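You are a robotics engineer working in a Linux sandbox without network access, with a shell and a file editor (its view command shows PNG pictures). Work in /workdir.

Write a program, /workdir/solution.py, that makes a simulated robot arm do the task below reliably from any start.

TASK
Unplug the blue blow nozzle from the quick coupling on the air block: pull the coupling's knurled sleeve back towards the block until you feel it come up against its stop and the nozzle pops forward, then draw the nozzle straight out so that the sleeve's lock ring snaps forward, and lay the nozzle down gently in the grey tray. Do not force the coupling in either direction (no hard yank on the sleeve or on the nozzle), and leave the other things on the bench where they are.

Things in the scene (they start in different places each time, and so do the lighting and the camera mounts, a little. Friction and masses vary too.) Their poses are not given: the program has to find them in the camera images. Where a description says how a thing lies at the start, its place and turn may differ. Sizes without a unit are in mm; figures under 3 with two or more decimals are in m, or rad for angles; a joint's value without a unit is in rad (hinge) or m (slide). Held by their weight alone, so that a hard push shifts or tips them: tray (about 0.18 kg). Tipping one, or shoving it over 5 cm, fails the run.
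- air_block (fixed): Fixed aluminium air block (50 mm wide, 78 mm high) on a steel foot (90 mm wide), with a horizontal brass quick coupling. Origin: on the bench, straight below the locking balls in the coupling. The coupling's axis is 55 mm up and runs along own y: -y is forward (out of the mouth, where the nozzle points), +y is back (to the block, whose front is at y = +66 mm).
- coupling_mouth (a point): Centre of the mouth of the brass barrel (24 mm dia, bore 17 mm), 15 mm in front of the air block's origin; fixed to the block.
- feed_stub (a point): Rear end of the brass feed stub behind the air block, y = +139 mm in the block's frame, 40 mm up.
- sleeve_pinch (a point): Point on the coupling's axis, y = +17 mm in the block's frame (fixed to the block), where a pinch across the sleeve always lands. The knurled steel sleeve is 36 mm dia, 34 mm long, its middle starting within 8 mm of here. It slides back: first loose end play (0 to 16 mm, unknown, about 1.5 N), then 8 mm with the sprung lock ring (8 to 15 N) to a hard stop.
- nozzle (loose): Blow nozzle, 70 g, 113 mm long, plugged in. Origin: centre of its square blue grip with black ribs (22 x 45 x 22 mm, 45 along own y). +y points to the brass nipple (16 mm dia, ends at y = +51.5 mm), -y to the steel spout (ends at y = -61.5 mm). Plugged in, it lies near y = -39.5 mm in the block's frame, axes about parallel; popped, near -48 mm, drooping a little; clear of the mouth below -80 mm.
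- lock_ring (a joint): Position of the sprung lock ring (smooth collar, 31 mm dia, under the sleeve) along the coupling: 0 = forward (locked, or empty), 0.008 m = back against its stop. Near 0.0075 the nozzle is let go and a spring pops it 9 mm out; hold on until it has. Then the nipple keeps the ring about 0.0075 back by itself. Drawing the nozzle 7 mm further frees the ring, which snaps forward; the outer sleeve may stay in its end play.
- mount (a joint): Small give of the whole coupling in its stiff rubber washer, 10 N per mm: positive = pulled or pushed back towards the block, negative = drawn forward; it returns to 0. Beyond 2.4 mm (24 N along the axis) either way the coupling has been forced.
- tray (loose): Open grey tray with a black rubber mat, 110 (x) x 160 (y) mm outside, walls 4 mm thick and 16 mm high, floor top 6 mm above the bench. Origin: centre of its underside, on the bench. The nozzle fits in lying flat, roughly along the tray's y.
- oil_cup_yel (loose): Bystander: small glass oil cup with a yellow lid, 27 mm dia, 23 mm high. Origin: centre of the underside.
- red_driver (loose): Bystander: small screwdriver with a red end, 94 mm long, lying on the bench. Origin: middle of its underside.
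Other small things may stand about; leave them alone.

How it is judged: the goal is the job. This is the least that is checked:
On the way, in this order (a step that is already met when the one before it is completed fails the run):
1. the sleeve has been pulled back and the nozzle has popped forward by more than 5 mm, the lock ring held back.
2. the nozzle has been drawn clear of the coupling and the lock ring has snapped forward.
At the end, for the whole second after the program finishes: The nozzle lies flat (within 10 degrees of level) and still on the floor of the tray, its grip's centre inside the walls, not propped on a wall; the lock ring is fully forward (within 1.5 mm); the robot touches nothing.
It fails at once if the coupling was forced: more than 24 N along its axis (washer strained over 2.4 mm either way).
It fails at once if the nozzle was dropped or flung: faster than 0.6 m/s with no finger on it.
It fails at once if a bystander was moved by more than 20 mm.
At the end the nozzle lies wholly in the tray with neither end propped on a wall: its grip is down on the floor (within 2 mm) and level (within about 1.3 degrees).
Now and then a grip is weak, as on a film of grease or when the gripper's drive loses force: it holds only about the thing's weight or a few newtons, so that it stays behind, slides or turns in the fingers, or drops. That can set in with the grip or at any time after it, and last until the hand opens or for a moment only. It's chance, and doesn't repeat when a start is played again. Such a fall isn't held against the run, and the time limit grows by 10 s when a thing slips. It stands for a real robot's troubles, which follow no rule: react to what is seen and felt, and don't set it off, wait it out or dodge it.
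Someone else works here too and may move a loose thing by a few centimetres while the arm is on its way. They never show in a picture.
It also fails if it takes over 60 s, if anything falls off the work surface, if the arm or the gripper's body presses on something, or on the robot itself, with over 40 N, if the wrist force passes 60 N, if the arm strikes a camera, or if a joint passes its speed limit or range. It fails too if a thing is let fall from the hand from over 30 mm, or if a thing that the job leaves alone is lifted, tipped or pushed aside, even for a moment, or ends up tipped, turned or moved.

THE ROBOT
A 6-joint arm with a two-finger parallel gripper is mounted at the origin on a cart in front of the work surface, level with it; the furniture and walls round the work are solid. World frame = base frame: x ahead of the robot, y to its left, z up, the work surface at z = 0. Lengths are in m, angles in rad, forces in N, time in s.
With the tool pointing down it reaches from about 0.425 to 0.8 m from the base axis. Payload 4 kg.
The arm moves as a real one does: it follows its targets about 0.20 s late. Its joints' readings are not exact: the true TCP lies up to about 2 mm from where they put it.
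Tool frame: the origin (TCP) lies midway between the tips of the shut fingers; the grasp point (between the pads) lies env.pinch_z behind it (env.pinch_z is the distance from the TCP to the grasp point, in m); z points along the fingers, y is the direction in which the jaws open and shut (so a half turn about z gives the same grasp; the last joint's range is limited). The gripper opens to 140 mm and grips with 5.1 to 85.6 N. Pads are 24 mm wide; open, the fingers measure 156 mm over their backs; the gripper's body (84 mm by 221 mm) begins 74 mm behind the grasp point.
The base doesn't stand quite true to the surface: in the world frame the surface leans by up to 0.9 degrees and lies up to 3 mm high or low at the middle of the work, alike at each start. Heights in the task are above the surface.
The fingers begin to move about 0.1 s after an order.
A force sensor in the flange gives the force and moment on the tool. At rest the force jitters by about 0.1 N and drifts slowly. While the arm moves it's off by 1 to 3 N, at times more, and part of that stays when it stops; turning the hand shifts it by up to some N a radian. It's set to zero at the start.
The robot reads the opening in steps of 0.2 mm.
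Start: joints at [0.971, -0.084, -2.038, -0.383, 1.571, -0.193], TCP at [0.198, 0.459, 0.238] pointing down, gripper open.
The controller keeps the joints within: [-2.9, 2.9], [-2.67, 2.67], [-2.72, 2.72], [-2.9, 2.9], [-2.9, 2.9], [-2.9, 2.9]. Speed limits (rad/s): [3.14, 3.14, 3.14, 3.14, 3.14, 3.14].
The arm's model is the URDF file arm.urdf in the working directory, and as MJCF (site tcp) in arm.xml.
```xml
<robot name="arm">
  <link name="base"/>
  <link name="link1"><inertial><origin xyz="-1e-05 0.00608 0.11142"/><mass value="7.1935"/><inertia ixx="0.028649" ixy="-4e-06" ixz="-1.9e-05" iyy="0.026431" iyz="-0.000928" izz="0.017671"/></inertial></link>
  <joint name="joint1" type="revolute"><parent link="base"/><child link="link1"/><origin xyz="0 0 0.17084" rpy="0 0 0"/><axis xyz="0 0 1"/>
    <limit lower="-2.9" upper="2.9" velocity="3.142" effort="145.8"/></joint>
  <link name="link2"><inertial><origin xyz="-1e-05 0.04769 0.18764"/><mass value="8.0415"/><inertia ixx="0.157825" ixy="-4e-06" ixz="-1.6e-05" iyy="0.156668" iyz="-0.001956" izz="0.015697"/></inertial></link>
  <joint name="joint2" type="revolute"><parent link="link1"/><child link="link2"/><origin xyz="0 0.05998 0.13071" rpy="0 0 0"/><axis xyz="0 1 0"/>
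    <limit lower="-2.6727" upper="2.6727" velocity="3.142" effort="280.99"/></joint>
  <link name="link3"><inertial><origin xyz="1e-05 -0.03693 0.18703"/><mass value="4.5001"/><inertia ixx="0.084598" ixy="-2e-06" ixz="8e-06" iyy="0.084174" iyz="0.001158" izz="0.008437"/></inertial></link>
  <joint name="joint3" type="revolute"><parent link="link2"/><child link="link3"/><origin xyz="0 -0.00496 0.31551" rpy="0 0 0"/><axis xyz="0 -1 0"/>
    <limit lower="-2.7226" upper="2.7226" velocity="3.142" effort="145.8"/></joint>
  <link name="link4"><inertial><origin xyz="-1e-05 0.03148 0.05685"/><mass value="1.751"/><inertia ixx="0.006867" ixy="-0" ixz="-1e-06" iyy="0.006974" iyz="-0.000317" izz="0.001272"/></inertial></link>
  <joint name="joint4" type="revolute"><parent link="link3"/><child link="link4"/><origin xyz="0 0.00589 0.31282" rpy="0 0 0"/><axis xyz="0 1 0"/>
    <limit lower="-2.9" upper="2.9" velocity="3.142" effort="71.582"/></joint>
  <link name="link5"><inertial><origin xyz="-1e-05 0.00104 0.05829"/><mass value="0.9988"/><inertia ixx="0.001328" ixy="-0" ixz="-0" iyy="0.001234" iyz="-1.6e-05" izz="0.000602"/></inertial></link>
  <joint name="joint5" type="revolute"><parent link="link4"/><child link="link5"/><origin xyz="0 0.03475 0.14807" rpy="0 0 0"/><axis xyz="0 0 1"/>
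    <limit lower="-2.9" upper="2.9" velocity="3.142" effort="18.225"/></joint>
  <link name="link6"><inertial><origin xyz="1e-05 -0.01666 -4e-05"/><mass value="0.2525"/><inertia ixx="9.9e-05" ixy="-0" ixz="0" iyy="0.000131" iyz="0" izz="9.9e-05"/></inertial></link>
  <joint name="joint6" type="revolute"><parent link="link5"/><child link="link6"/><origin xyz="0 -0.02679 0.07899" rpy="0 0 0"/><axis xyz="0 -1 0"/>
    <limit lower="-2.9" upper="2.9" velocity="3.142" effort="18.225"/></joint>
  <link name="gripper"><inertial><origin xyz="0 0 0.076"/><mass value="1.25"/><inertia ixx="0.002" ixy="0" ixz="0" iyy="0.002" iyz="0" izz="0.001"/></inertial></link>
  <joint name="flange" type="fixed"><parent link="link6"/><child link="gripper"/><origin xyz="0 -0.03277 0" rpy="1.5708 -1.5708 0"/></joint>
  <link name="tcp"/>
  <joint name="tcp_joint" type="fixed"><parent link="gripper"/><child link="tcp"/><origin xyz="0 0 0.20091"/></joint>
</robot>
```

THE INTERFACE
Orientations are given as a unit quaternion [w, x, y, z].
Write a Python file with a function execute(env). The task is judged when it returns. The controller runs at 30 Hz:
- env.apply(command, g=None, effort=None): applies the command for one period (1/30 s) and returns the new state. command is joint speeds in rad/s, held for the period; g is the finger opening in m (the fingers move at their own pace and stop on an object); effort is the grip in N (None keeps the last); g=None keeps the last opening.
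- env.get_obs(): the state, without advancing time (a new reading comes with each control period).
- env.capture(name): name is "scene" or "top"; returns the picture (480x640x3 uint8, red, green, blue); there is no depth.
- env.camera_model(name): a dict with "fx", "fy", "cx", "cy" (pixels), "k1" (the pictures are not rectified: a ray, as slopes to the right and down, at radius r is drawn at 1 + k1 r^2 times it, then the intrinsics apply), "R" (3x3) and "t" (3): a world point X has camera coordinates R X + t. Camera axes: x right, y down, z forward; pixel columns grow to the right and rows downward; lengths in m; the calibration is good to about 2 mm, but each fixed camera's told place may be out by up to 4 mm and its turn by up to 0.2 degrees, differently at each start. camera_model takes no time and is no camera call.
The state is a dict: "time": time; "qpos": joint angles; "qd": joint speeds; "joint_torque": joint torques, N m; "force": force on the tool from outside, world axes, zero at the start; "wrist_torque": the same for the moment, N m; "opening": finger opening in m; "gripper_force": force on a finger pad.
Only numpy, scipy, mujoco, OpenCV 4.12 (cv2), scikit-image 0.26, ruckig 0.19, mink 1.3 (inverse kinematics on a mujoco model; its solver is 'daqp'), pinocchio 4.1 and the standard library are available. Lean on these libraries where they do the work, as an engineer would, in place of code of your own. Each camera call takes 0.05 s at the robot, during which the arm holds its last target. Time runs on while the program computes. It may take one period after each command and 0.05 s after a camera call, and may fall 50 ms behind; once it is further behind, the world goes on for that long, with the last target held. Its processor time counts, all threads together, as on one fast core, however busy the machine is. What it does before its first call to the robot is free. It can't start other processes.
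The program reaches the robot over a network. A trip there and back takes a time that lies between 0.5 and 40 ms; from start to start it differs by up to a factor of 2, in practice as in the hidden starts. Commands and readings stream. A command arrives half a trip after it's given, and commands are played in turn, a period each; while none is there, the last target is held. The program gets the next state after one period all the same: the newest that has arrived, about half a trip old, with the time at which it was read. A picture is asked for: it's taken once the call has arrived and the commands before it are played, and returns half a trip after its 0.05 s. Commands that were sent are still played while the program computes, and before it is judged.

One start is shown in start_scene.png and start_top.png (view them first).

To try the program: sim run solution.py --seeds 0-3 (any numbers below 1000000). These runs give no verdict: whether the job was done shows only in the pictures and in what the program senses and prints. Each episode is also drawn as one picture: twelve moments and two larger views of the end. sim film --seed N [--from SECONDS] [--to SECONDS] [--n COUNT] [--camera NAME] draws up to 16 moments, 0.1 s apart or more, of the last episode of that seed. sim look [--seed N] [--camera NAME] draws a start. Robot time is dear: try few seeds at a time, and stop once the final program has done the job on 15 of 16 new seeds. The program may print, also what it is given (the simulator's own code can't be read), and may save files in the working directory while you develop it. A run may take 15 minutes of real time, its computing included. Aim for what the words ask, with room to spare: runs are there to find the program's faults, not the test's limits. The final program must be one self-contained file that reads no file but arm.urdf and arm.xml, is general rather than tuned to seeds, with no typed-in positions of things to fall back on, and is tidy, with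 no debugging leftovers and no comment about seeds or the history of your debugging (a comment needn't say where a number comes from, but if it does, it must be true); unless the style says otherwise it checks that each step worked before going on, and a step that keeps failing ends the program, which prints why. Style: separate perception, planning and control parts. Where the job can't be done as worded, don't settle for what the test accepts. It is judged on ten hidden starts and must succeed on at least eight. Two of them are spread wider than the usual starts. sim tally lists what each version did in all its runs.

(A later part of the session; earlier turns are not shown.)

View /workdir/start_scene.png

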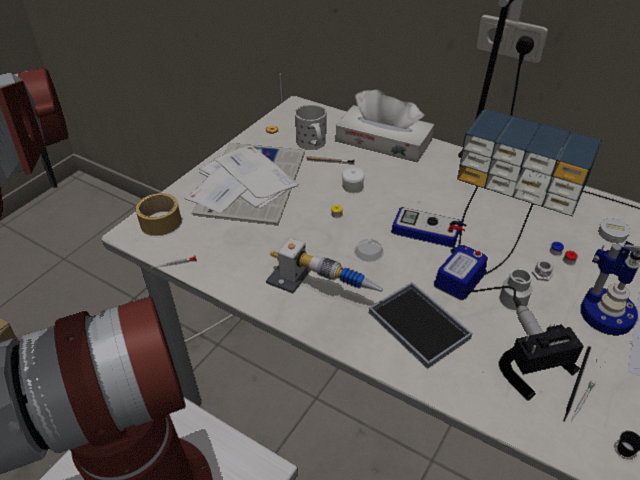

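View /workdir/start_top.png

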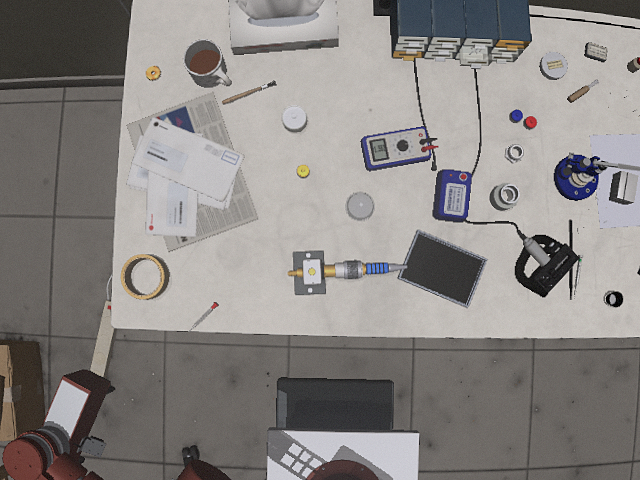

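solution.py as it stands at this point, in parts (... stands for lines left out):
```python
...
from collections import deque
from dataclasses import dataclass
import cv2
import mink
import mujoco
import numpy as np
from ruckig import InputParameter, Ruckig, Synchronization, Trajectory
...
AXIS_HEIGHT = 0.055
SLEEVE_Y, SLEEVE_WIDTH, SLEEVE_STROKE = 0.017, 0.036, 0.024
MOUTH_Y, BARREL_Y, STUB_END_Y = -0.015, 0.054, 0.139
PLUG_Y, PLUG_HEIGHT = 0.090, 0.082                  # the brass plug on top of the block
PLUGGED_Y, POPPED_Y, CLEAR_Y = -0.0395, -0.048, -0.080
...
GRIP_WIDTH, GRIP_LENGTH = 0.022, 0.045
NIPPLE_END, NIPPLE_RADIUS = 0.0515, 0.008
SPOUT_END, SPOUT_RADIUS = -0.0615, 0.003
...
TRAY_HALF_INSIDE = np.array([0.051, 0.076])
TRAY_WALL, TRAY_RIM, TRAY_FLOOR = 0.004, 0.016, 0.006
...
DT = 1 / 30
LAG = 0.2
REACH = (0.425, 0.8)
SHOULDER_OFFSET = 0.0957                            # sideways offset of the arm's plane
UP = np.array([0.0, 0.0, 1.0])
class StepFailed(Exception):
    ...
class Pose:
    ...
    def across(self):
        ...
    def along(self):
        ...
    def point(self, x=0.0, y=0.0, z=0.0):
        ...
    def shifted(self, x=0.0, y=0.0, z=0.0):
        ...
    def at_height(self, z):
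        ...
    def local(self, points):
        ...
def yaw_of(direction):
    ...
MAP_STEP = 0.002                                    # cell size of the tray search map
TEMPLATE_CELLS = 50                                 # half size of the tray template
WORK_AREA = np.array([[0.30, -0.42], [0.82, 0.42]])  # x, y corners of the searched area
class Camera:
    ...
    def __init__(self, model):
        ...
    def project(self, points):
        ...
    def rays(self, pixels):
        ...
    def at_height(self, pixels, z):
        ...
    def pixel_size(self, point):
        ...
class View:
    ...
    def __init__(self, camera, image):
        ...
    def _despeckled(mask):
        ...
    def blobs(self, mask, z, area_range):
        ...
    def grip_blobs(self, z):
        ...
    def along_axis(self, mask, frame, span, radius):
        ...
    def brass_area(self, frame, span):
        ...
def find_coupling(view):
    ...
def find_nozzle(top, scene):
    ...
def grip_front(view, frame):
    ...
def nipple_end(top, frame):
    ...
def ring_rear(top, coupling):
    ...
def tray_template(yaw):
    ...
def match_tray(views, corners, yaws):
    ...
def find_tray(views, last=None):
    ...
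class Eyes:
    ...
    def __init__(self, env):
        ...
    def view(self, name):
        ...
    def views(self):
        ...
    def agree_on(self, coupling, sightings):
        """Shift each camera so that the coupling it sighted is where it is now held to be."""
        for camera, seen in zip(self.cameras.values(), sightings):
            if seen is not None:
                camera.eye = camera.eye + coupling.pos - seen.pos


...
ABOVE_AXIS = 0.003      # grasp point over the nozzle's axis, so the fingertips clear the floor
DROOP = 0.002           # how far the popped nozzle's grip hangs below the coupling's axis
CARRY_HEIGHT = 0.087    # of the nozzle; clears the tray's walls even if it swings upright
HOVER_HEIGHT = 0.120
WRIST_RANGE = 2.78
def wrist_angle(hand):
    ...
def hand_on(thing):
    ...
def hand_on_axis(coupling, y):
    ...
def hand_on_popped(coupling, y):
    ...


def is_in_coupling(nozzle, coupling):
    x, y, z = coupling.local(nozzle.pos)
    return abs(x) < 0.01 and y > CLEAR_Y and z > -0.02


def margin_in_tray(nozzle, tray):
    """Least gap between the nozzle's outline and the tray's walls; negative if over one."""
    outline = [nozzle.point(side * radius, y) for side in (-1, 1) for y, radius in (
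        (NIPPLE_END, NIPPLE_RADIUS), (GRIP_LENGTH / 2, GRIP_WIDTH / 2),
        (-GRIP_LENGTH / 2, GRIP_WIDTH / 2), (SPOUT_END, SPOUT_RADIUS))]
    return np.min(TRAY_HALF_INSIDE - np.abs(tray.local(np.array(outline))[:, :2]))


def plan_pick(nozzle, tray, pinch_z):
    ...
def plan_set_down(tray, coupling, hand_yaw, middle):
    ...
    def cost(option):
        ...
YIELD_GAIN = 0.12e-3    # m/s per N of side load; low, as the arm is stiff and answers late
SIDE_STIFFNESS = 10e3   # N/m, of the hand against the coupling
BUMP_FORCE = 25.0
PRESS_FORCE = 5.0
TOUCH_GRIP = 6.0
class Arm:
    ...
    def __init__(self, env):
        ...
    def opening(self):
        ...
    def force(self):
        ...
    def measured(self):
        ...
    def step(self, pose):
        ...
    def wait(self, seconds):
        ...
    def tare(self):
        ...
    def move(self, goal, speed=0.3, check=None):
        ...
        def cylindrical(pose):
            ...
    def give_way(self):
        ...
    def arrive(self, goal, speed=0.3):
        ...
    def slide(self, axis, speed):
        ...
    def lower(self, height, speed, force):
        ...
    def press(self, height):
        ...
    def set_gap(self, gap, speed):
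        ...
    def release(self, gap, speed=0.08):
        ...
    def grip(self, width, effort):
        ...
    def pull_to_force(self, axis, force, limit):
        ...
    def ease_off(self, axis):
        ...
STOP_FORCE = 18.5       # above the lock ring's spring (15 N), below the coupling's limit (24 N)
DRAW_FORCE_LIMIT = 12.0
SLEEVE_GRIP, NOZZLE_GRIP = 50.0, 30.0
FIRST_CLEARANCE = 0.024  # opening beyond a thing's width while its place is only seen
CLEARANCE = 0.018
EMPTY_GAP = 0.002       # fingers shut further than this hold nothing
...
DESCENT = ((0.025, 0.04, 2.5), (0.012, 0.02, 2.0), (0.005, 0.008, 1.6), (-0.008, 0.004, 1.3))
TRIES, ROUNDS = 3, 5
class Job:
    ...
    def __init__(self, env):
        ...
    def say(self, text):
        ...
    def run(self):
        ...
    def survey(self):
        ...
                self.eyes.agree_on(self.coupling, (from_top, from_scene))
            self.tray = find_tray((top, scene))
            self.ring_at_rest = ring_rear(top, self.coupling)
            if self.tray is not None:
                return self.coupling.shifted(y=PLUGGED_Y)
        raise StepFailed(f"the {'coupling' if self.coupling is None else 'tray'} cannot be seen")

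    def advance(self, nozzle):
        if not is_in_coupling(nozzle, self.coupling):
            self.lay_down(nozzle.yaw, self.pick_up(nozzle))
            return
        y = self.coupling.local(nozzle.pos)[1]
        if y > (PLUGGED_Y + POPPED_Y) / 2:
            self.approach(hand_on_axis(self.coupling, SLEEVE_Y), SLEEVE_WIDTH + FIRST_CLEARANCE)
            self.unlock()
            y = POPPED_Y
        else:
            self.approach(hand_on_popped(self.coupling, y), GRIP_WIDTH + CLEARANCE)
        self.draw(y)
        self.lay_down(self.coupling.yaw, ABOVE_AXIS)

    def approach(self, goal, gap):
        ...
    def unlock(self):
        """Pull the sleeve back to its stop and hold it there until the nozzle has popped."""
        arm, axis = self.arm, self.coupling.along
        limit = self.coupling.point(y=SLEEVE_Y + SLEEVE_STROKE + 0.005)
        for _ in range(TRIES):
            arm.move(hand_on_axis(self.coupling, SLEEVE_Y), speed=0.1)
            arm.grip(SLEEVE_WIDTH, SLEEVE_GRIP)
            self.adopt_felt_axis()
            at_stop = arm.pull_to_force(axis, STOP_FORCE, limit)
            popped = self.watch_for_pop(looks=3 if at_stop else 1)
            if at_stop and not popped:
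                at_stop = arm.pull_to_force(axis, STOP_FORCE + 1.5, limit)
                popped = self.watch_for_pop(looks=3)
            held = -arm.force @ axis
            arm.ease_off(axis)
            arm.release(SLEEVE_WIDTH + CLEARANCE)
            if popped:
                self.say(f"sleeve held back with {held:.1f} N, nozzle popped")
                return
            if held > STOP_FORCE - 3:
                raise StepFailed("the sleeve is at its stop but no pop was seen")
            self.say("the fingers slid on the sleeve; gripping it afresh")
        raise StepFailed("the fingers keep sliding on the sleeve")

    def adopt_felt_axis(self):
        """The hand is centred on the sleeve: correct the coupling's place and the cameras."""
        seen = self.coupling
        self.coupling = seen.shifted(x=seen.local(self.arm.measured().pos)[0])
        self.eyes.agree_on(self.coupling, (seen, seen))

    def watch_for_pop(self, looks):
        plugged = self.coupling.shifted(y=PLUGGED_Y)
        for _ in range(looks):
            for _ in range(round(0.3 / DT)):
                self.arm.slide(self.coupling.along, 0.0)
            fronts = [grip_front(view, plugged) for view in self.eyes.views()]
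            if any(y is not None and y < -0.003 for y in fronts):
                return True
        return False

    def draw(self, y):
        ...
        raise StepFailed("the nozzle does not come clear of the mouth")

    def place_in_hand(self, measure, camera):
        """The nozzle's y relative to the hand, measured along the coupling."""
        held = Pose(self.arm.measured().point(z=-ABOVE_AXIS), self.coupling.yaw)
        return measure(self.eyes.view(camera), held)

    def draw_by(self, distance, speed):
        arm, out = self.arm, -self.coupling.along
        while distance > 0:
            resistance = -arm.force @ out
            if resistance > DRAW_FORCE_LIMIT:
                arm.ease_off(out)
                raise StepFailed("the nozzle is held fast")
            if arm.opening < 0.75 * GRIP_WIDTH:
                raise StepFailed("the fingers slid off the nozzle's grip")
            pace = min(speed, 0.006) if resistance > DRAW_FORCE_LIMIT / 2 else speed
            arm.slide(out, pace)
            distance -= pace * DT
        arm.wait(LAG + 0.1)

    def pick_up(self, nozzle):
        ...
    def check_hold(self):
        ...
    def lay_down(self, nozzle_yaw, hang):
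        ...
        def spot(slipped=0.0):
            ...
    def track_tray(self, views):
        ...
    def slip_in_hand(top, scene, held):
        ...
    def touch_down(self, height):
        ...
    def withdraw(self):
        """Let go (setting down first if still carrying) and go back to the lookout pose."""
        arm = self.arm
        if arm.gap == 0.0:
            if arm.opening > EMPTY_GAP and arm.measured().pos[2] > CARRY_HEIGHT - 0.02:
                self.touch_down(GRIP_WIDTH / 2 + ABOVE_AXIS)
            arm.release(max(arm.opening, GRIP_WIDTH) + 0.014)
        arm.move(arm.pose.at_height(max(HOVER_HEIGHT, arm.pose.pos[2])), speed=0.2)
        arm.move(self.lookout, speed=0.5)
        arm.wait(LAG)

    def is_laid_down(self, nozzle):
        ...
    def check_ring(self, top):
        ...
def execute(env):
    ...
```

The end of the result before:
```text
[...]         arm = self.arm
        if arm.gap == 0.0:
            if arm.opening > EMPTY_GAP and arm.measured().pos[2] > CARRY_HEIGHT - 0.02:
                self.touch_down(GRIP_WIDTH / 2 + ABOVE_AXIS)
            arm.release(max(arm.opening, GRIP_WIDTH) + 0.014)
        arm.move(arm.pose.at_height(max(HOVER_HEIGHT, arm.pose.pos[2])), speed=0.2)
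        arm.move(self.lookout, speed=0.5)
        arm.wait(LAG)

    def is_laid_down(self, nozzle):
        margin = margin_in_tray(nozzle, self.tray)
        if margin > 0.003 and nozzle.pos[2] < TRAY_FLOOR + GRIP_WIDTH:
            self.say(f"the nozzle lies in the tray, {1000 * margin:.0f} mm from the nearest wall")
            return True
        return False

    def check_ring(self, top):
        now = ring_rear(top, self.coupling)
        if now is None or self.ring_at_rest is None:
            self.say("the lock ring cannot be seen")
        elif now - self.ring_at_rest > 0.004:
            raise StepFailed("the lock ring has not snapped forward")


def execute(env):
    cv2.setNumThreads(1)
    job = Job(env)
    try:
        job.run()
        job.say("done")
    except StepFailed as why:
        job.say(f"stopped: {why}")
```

```bash
cd /workdir; python - <<'E'
s=open("solution.py").read()
def rep(a,b):
    global s
    assert s.count(a)==1,(s.count(a),a); s=s.replace(a,b)
rep("""            if arm.opening > EMPTY_GAP and arm.measured().pos[2] > CARRY_HEIGHT - 0.02:
""","""            if arm.opening > EMPTY_GAP and not is_at_coupling(arm.measured(), self.coupling):
""")
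rep("def margin_in_tray",'''def is_at_coupling(hand, coupling):
    """Whether the hand is on the sleeve or still within the stroke that draws the nozzle."""
    x, y, z = coupling.local(hand.pos)
    return np.hypot(x, z) < 0.012 and y > CLEAR_Y - 0.02


def margin_in_tray''')
rep("""                at_stop = arm.pull_to_force(axis, STOP_FORCE + 1.5, limit)""","""                arm.pull_to_force(axis, STOP_FORCE + 1.5, limit)""")
rep("""            if seen is not None:
                camera.eye = camera.eye + coupling.pos - seen.pos""","""            camera.eye = camera.eye + coupling.pos - seen.pos""")
rep("""    def advance(self, nozzle):
""","""    def advance(self, nozzle):
        \"\"\"Do all the steps that are left, given where the nozzle is.\"\"\"
""")
rep("""    def watch_for_pop(self, looks):
""","""    def watch_for_pop(self, looks):
        \"\"\"Keep holding the sleeve; True as soon as either camera sees the nozzle further out.\"\"\"
""")
rep("""    def draw_by(self, distance, speed):
""","""    def draw_by(self, distance, speed):
        \"\"\"Draw along the axis, slowing under load and giving up well short of forcing it.\"\"\"
""")
open("solution.py","w").write(s)
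E
sim run solution.py --seeds 100-103
```

```text
seed 100: ran (28.48 s, 0.06 s of it while the program computed)
  peaks (forces smoothed over 0.04 s; joint_speed as a share of its limit): {'wrist_N': 19.29, 'joint_speed': 0.44}
  printed:
     11.0 s  sleeve held back with 19.2 N, nozzle popped
     16.9 s  nozzle drawn clear
     23.4 s  nozzle set down, +2.5 mm from plan
     27.1 s  the nozzle lies in the tray, 18 mm from the nearest wall
     27.1 s  done
seed 101: ran (30.07 s, 0.05 s of it while the program computed)
  peaks (forces smoothed over 0.04 s; joint_speed as a share of its limit): {'wrist_N': 19.42, 'joint_speed': 0.43}
  printed:
     11.7 s  sleeve held back with 18.9 N, nozzle popped
     17.6 s  nozzle drawn clear
     24.6 s  nozzle set down, +1.4 mm from plan
     28.7 s  the nozzle lies in the tray, 17 mm from the nearest wall
     28.7 s  done
seed 102: ran (29.45 s, 0.06 s of it while the program computed)
  peaks (forces smoothed over 0.04 s; joint_speed as a share of its limit): {'wrist_N': 18.86, 'joint_speed': 0.45}; upsets: ['tray was moved 26 mm at 2.6 s']
  printed:
     11.3 s  sleeve held back with 19.1 N, nozzle popped
     17.2 s  nozzle drawn clear
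     19.1 s  the tray has moved by 27 mm
     24.1 s  nozzle set down, +1.6 mm from plan
     28.1 s  the nozzle lies in the tray, 17 mm from the nearest wall
     28.1 s  done
seed 103: ran (30.29 s)
  peaks (forces smoothed over 0.04 s; joint_speed as a share of its limit): {'wrist_N': 19.52, 'joint_speed': 0.46}; upsets: ['tray was moved 18 mm at 2.2 s']
  printed:
     12.0 s  sleeve held back with 18.8 N, nozzle popped
     18.0 s  nozzle drawn clear
     19.9 s  the tray has moved by 18 mm
     24.9 s  nozzle set down, +1.2 mm from plan
     28.9 s  the nozzle lies in the tray, 17 mm from the nearest wall
     28.9 s  done
seed 100 drawn, picture: /workdir/pics/film_36_100.png
seed 101 drawn, picture: /workdir/pics/film_36_101.png
seed 102 drawn, picture: /workdir/pics/film_36_102.png
seed 103 drawn, picture: /workdir/pics/film_36_103.png
4 run
```

```bash
cd /workdir; sim run solution.py --seeds 104-107
```

View /workdir/pics/film_36_102.png

```text
seed 104: ran (30.66 s)
  peaks (forces smoothed over 0.04 s; joint_speed as a share of its limit): {'wrist_N': 18.75, 'joint_speed': 0.45}
  printed:
     12.2 s  sleeve held back with 18.8 N, nozzle popped
     18.1 s  nozzle drawn clear
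     25.3 s  nozzle set down, +1.0 mm from plan
     29.3 s  the nozzle lies in the tray, 18 mm from the nearest wall
     29.3 s  done
seed 105: ran (29.86 s)
  peaks (forces smoothed over 0.04 s; joint_speed as a share of its limit): {'wrist_N': 19.26, 'joint_speed': 0.42}; upsets: ['tray was moved 29 mm at 17.1 s']
  printed:
     11.6 s  sleeve held back with 18.9 N, nozzle popped
     17.5 s  nozzle drawn clear
     19.6 s  the tray has moved by 28 mm
     24.7 s  nozzle set down, +1.3 mm from plan
     28.5 s  the nozzle lies in the tray, 18 mm from the nearest wall
     28.5 s  done
seed 106: ran (30.07 s, 0.07 s of it while the program computed)
  peaks (forces smoothed over 0.04 s; joint_speed as a share of its limit): {'wrist_N': 19.2, 'joint_speed': 0.52}
  printed:
     12.2 s  sleeve held back with 19.2 N, nozzle popped
     18.3 s  nozzle drawn clear
     25.0 s  nozzle set down, +1.5 mm from plan
     28.7 s  the nozzle lies in the tray, 17 mm from the nearest wall
     28.7 s  done
seed 107: ran (30.86 s)
  peaks (forces smoothed over 0.04 s; joint_speed as a share of its limit): {'wrist_N': 18.69, 'joint_speed': 0.44}
  printed:
     13.0 s  sleeve held back with 18.9 N, nozzle popped
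     19.0 s  nozzle drawn clear
     25.5 s  nozzle set down, +1.9 mm from plan
     29.5 s  the nozzle lies in the tray, 17 mm from the nearest wall
     29.5 s  done
seed 104 drawn, picture: /workdir/pics/film_40_104.png
seed 105 drawn, picture: /workdir/pics/film_40_105.png
seed 106 drawn, picture: /workdir/pics/film_40_106.png
seed 107 drawn, picture: /workdir/pics/film_40_107.png
4 run
```

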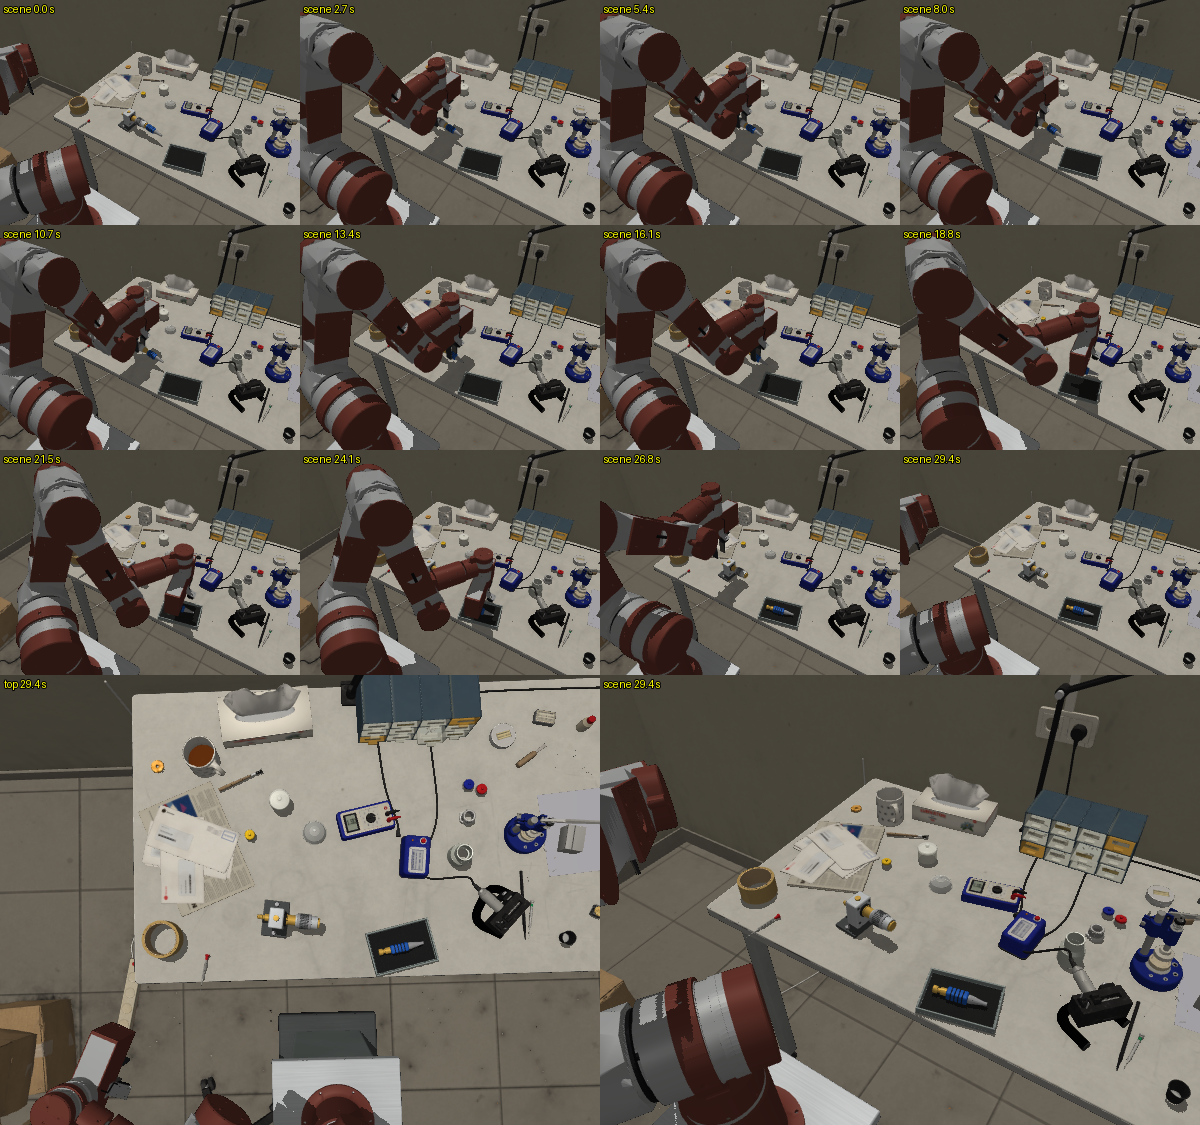

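```bash
cd /workdir; sim run solution.py --seeds 108-111; sim run solution.py --seeds 112-115
```

```text
seed 108: ran (31.11 s, 0.05 s of it while the program computed)
  peaks (forces smoothed over 0.04 s; joint_speed as a share of its limit): {'wrist_N': 18.54, 'joint_speed': 0.39}; upsets: ['tray was moved 27 mm at 13.4 s']
  printed:
     12.7 s  sleeve held back with 19.2 N, nozzle popped
     18.6 s  nozzle drawn clear
     20.7 s  the tray has moved by 28 mm
     25.6 s  nozzle set down, +1.8 mm from plan
     29.7 s  the nozzle lies in the tray, 18 mm from the nearest wall
     29.7 s  done
seed 109: ran (30.12 s)
  peaks (forces smoothed over 0.04 s; joint_speed as a share of its limit): {'wrist_N': 18.98, 'joint_speed': 0.45}
  printed:
     13.0 s  sleeve held back with 18.8 N, nozzle popped
     18.8 s  nozzle drawn clear
     25.1 s  nozzle set down, +2.4 mm from plan
     28.7 s  the nozzle lies in the tray, 18 mm from the nearest wall
     28.7 s  done
seed 110: ran (31.83 s, 0.07 s of it while the program computed)
  peaks (forces smoothed over 0.04 s; joint_speed as a share of its limit): {'wrist_N': 18.76, 'joint_speed': 0.4}
  printed:
     13.6 s  sleeve held back with 19.0 N, nozzle popped
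     19.7 s  nozzle drawn clear
     26.4 s  nozzle set down, +1.5 mm from plan
     30.4 s  the nozzle lies in the tray, 17 mm from the nearest wall
     30.4 s  done
seed 111: ran (31.42 s)
  peaks (forces smoothed over 0.04 s; joint_speed as a share of its limit): {'wrist_N': 19.05, 'joint_speed': 0.41}
  printed:
     13.3 s  sleeve held back with 19.0 N, nozzle popped
     19.2 s  nozzle drawn clear
     26.0 s  nozzle set down, +1.8 mm from plan
     30.0 s  the nozzle lies in the tray, 18 mm from the nearest wall
     30.0 s  done
seed 108 drawn, picture: /workdir/pics/film_44_108.png
seed 109 drawn, picture: /workdir/pics/film_44_109.png
seed 110 drawn, picture: /workdir/pics/film_44_110.png
seed 111 drawn, picture: /workdir/pics/film_44_111.png
4 run
seed 112: ran (34.39 s)
  peaks (forces smoothed over 0.04 s; joint_speed as a share of its limit): {'wrist_N': 18.99, 'joint_speed': 0.48}
  printed:
     11.8 s  sleeve held back with 18.7 N, nozzle popped
     16.1 s  the nozzle stayed behind; gripping it afresh
     21.6 s  nozzle drawn clear
     29.0 s  nozzle set down, +0.6 mm from plan
     33.0 s  the nozzle lies in the tray, 18 mm from the nearest wall
     33.0 s  done
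seed 113: ran (30.12 s)
  peaks (forces smoothed over 0.04 s; joint_speed as a share of its limit): {'wrist_N': 19.26, 'joint_speed': 0.45}
  printed:
     12.1 s  sleeve held back with 19.4 N, nozzle popped
     18.1 s  nozzle drawn clear
     24.9 s  nozzle set down, +1.2 mm from plan
     28.7 s  the nozzle lies in the tray, 17 mm from the nearest wall
     28.7 s  done
seed 114: ran (29.12 s)
  peaks (forces smoothed over 0.04 s; joint_speed as a share of its limit): {'wrist_N': 19.09, 'joint_speed': 0.46}
  printed:
     11.8 s  sleeve held back with 18.9 N, nozzle popped
     17.8 s  nozzle drawn clear
     24.0 s  nozzle set down, +2.2 mm from plan
     27.7 s  the nozzle lies in the tray, 18 mm from the nearest wall
     27.7 s  done
seed 115: ran (31.42 s)
  peaks (forces smoothed over 0.04 s; joint_speed as a share of its limit): {'wrist_N': 19.15, 'joint_speed': 0.45}
  printed:
     13.5 s  sleeve held back with 19.0 N, nozzle popped
     19.4 s  nozzle drawn clear
     26.1 s  nozzle set down, +2.2 mm from plan
     30.0 s  the nozzle lies in the tray, 17 mm from the nearest wall
     30.0 s  done
seed 112 drawn, picture: /workdir/pics/film_48_112.png
seed 113 drawn, picture: /workdir/pics/film_48_113.png
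seed 114 drawn, picture: /workdir/pics/film_48_114.png
seed 115 drawn, picture: /workdir/pics/film_48_115.png
4 run
```

```bash
cd /workdir; python - <<'E'
import glob,cv2,numpy as np
ims=[]
for s in range(100,116):
    im=cv2.imread(glob.glob(f"pics/film_*_{s}.png")[0])[675+110:675+320,130:490]
    im=cv2.resize(im,None,fx=1.4,fy=1.4,interpolation=cv2.INTER_CUBIC); cv2.putText(im,str(s),(5,22),0,.7,(0,0,255),2); ims.append(im)
cv2.imwrite("z.png",np.vstack([np.hstack(ims[i:i+4]) for i in range(0,16,4)]))
E
sim tally solution.py; mkdir -p dev; mv core.py ends.py f?.py f_drop.py grab.* harness.py map.txt p?.py pics.py sheet* snaps.py t?.py tab.py tilt.txt x?.py zoom.py data dev/; rm -rf __pycache__; ls; grep -n -i -E "seed|debug|open\(" solution.py
```

View /workdir/z.png

```text
version 1, grab.py: 2 runs, on seeds 0-1; peak wrist force 0 N, highest fall 0 mm, largest shift of a thing to be left alone 0 mm
version 2, grab.py: 14 runs, on seeds 2-15; peak wrist force 0 N, highest fall 0 mm, largest shift of a thing to be left alone 0 mm
version 3, x1.py: 1 runs, on seeds 2; peak wrist force 38 N, highest fall 0 mm, largest shift of a thing to be left alone 0 mm
version 4, x2.py: 1 runs, on seeds 8; peak wrist force 29 N, highest fall 0 mm, largest shift of a thing to be left alone 0 mm
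version 5, harness.py: 9 runs, on seeds 1,3-10; peak wrist force 20 N, highest fall 0 mm, largest shift of a thing to be left alone 0 mm
version 6, f1.py: 1 runs, on seeds 11; peak wrist force 16 N, highest fall 32 mm, largest shift of a thing to be left alone 0 mm
version 7, f2.py: 2 runs, on seeds 12-13; peak wrist force 19 N, highest fall 45 mm, largest shift of a thing to be left alone 0 mm
version 8, f3.py: 1 runs, on seeds 14; peak wrist force 19 N, highest fall 0 mm, largest shift of a thing to be left alone 0 mm
version 9, f4.py: 1 runs, on seeds 15; peak wrist force 19 N, highest fall 0 mm, largest shift of a thing to be left alone 0 mm
version 10, solution.py as it stands: 16 runs, on seeds 100-115; peak wrist force 20 N, highest fall 0 mm, largest shift of a thing to be left alone 0 mm
arm.urdf
arm.xml
dev
pics
solution.py
start_scene.png
start_top.png
z.png
z2.py
```

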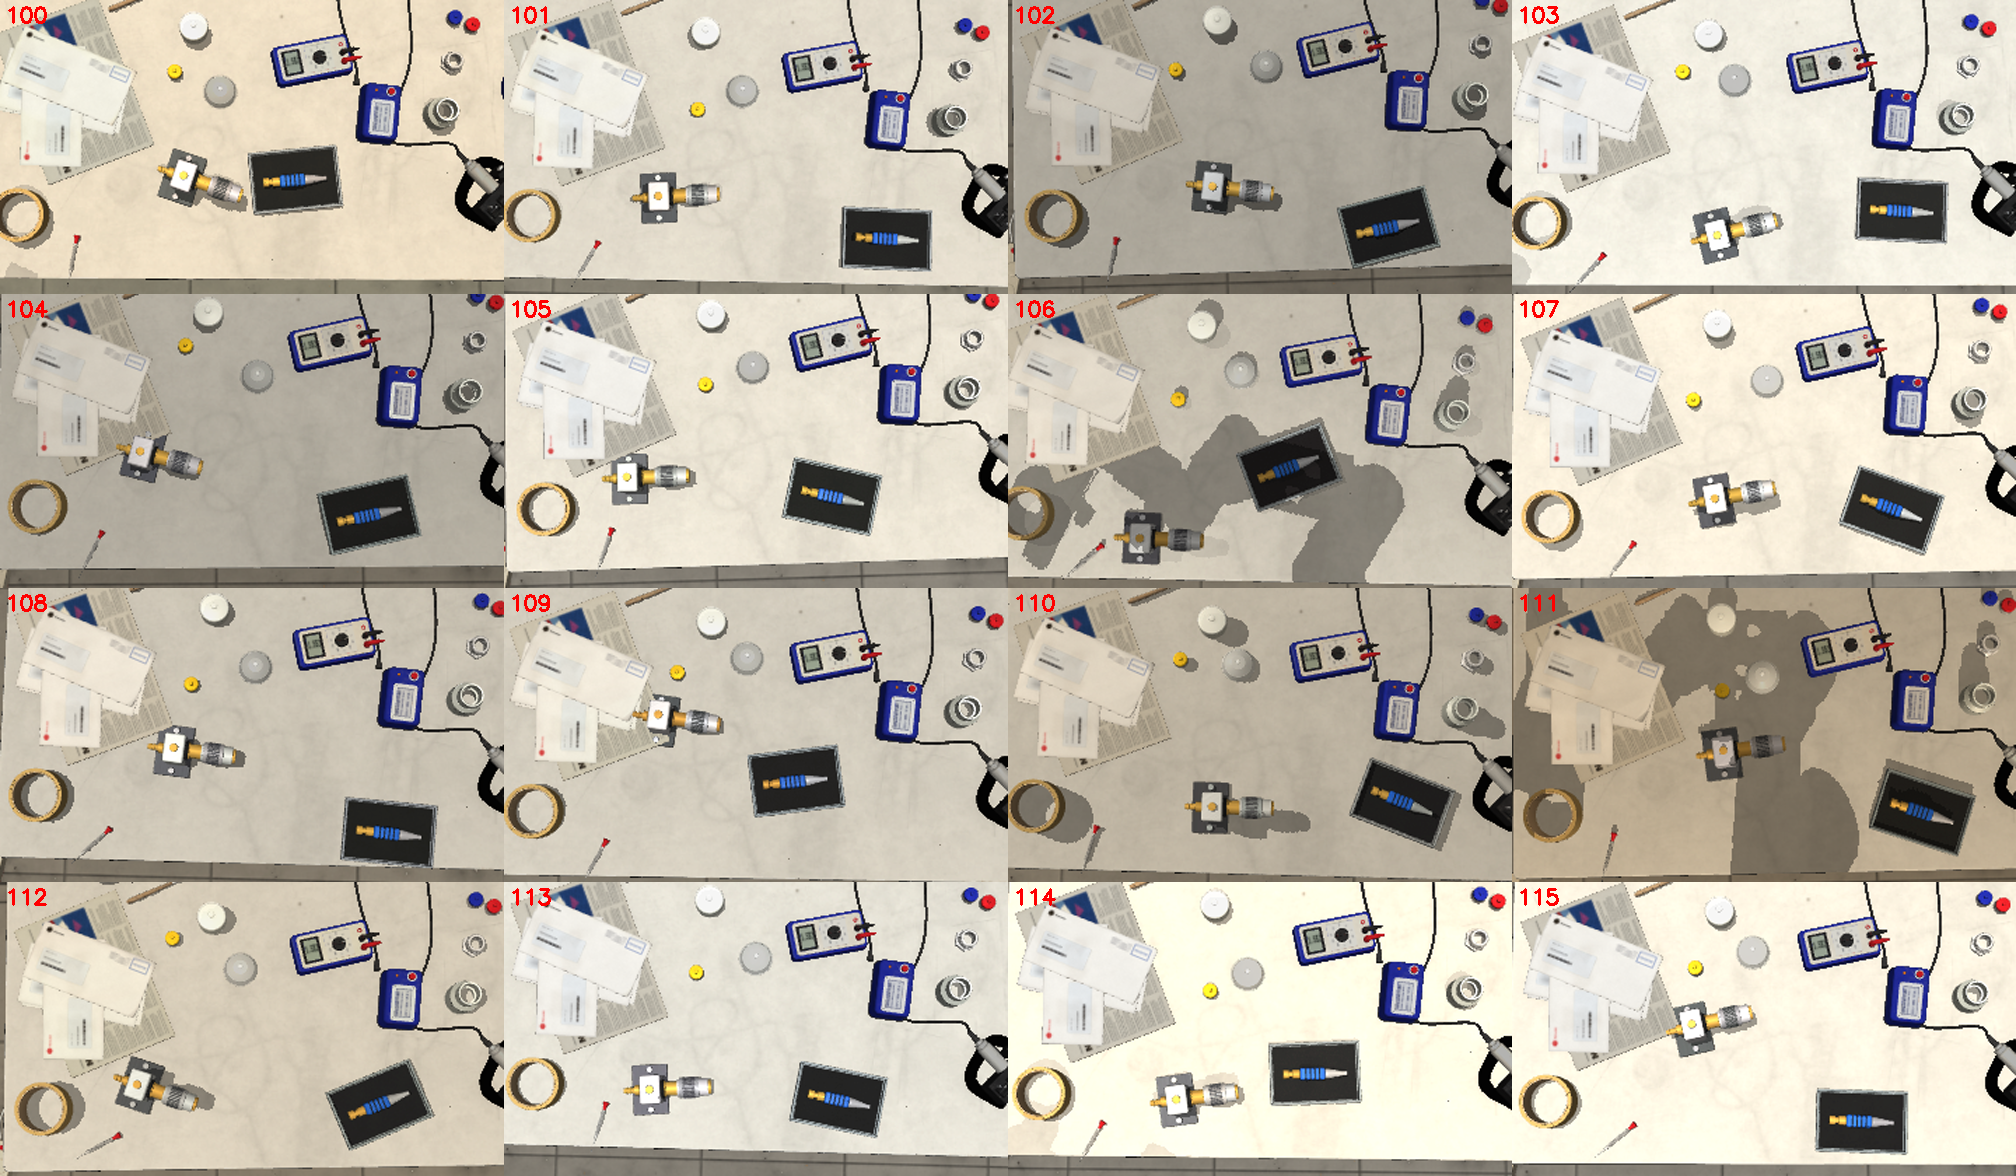

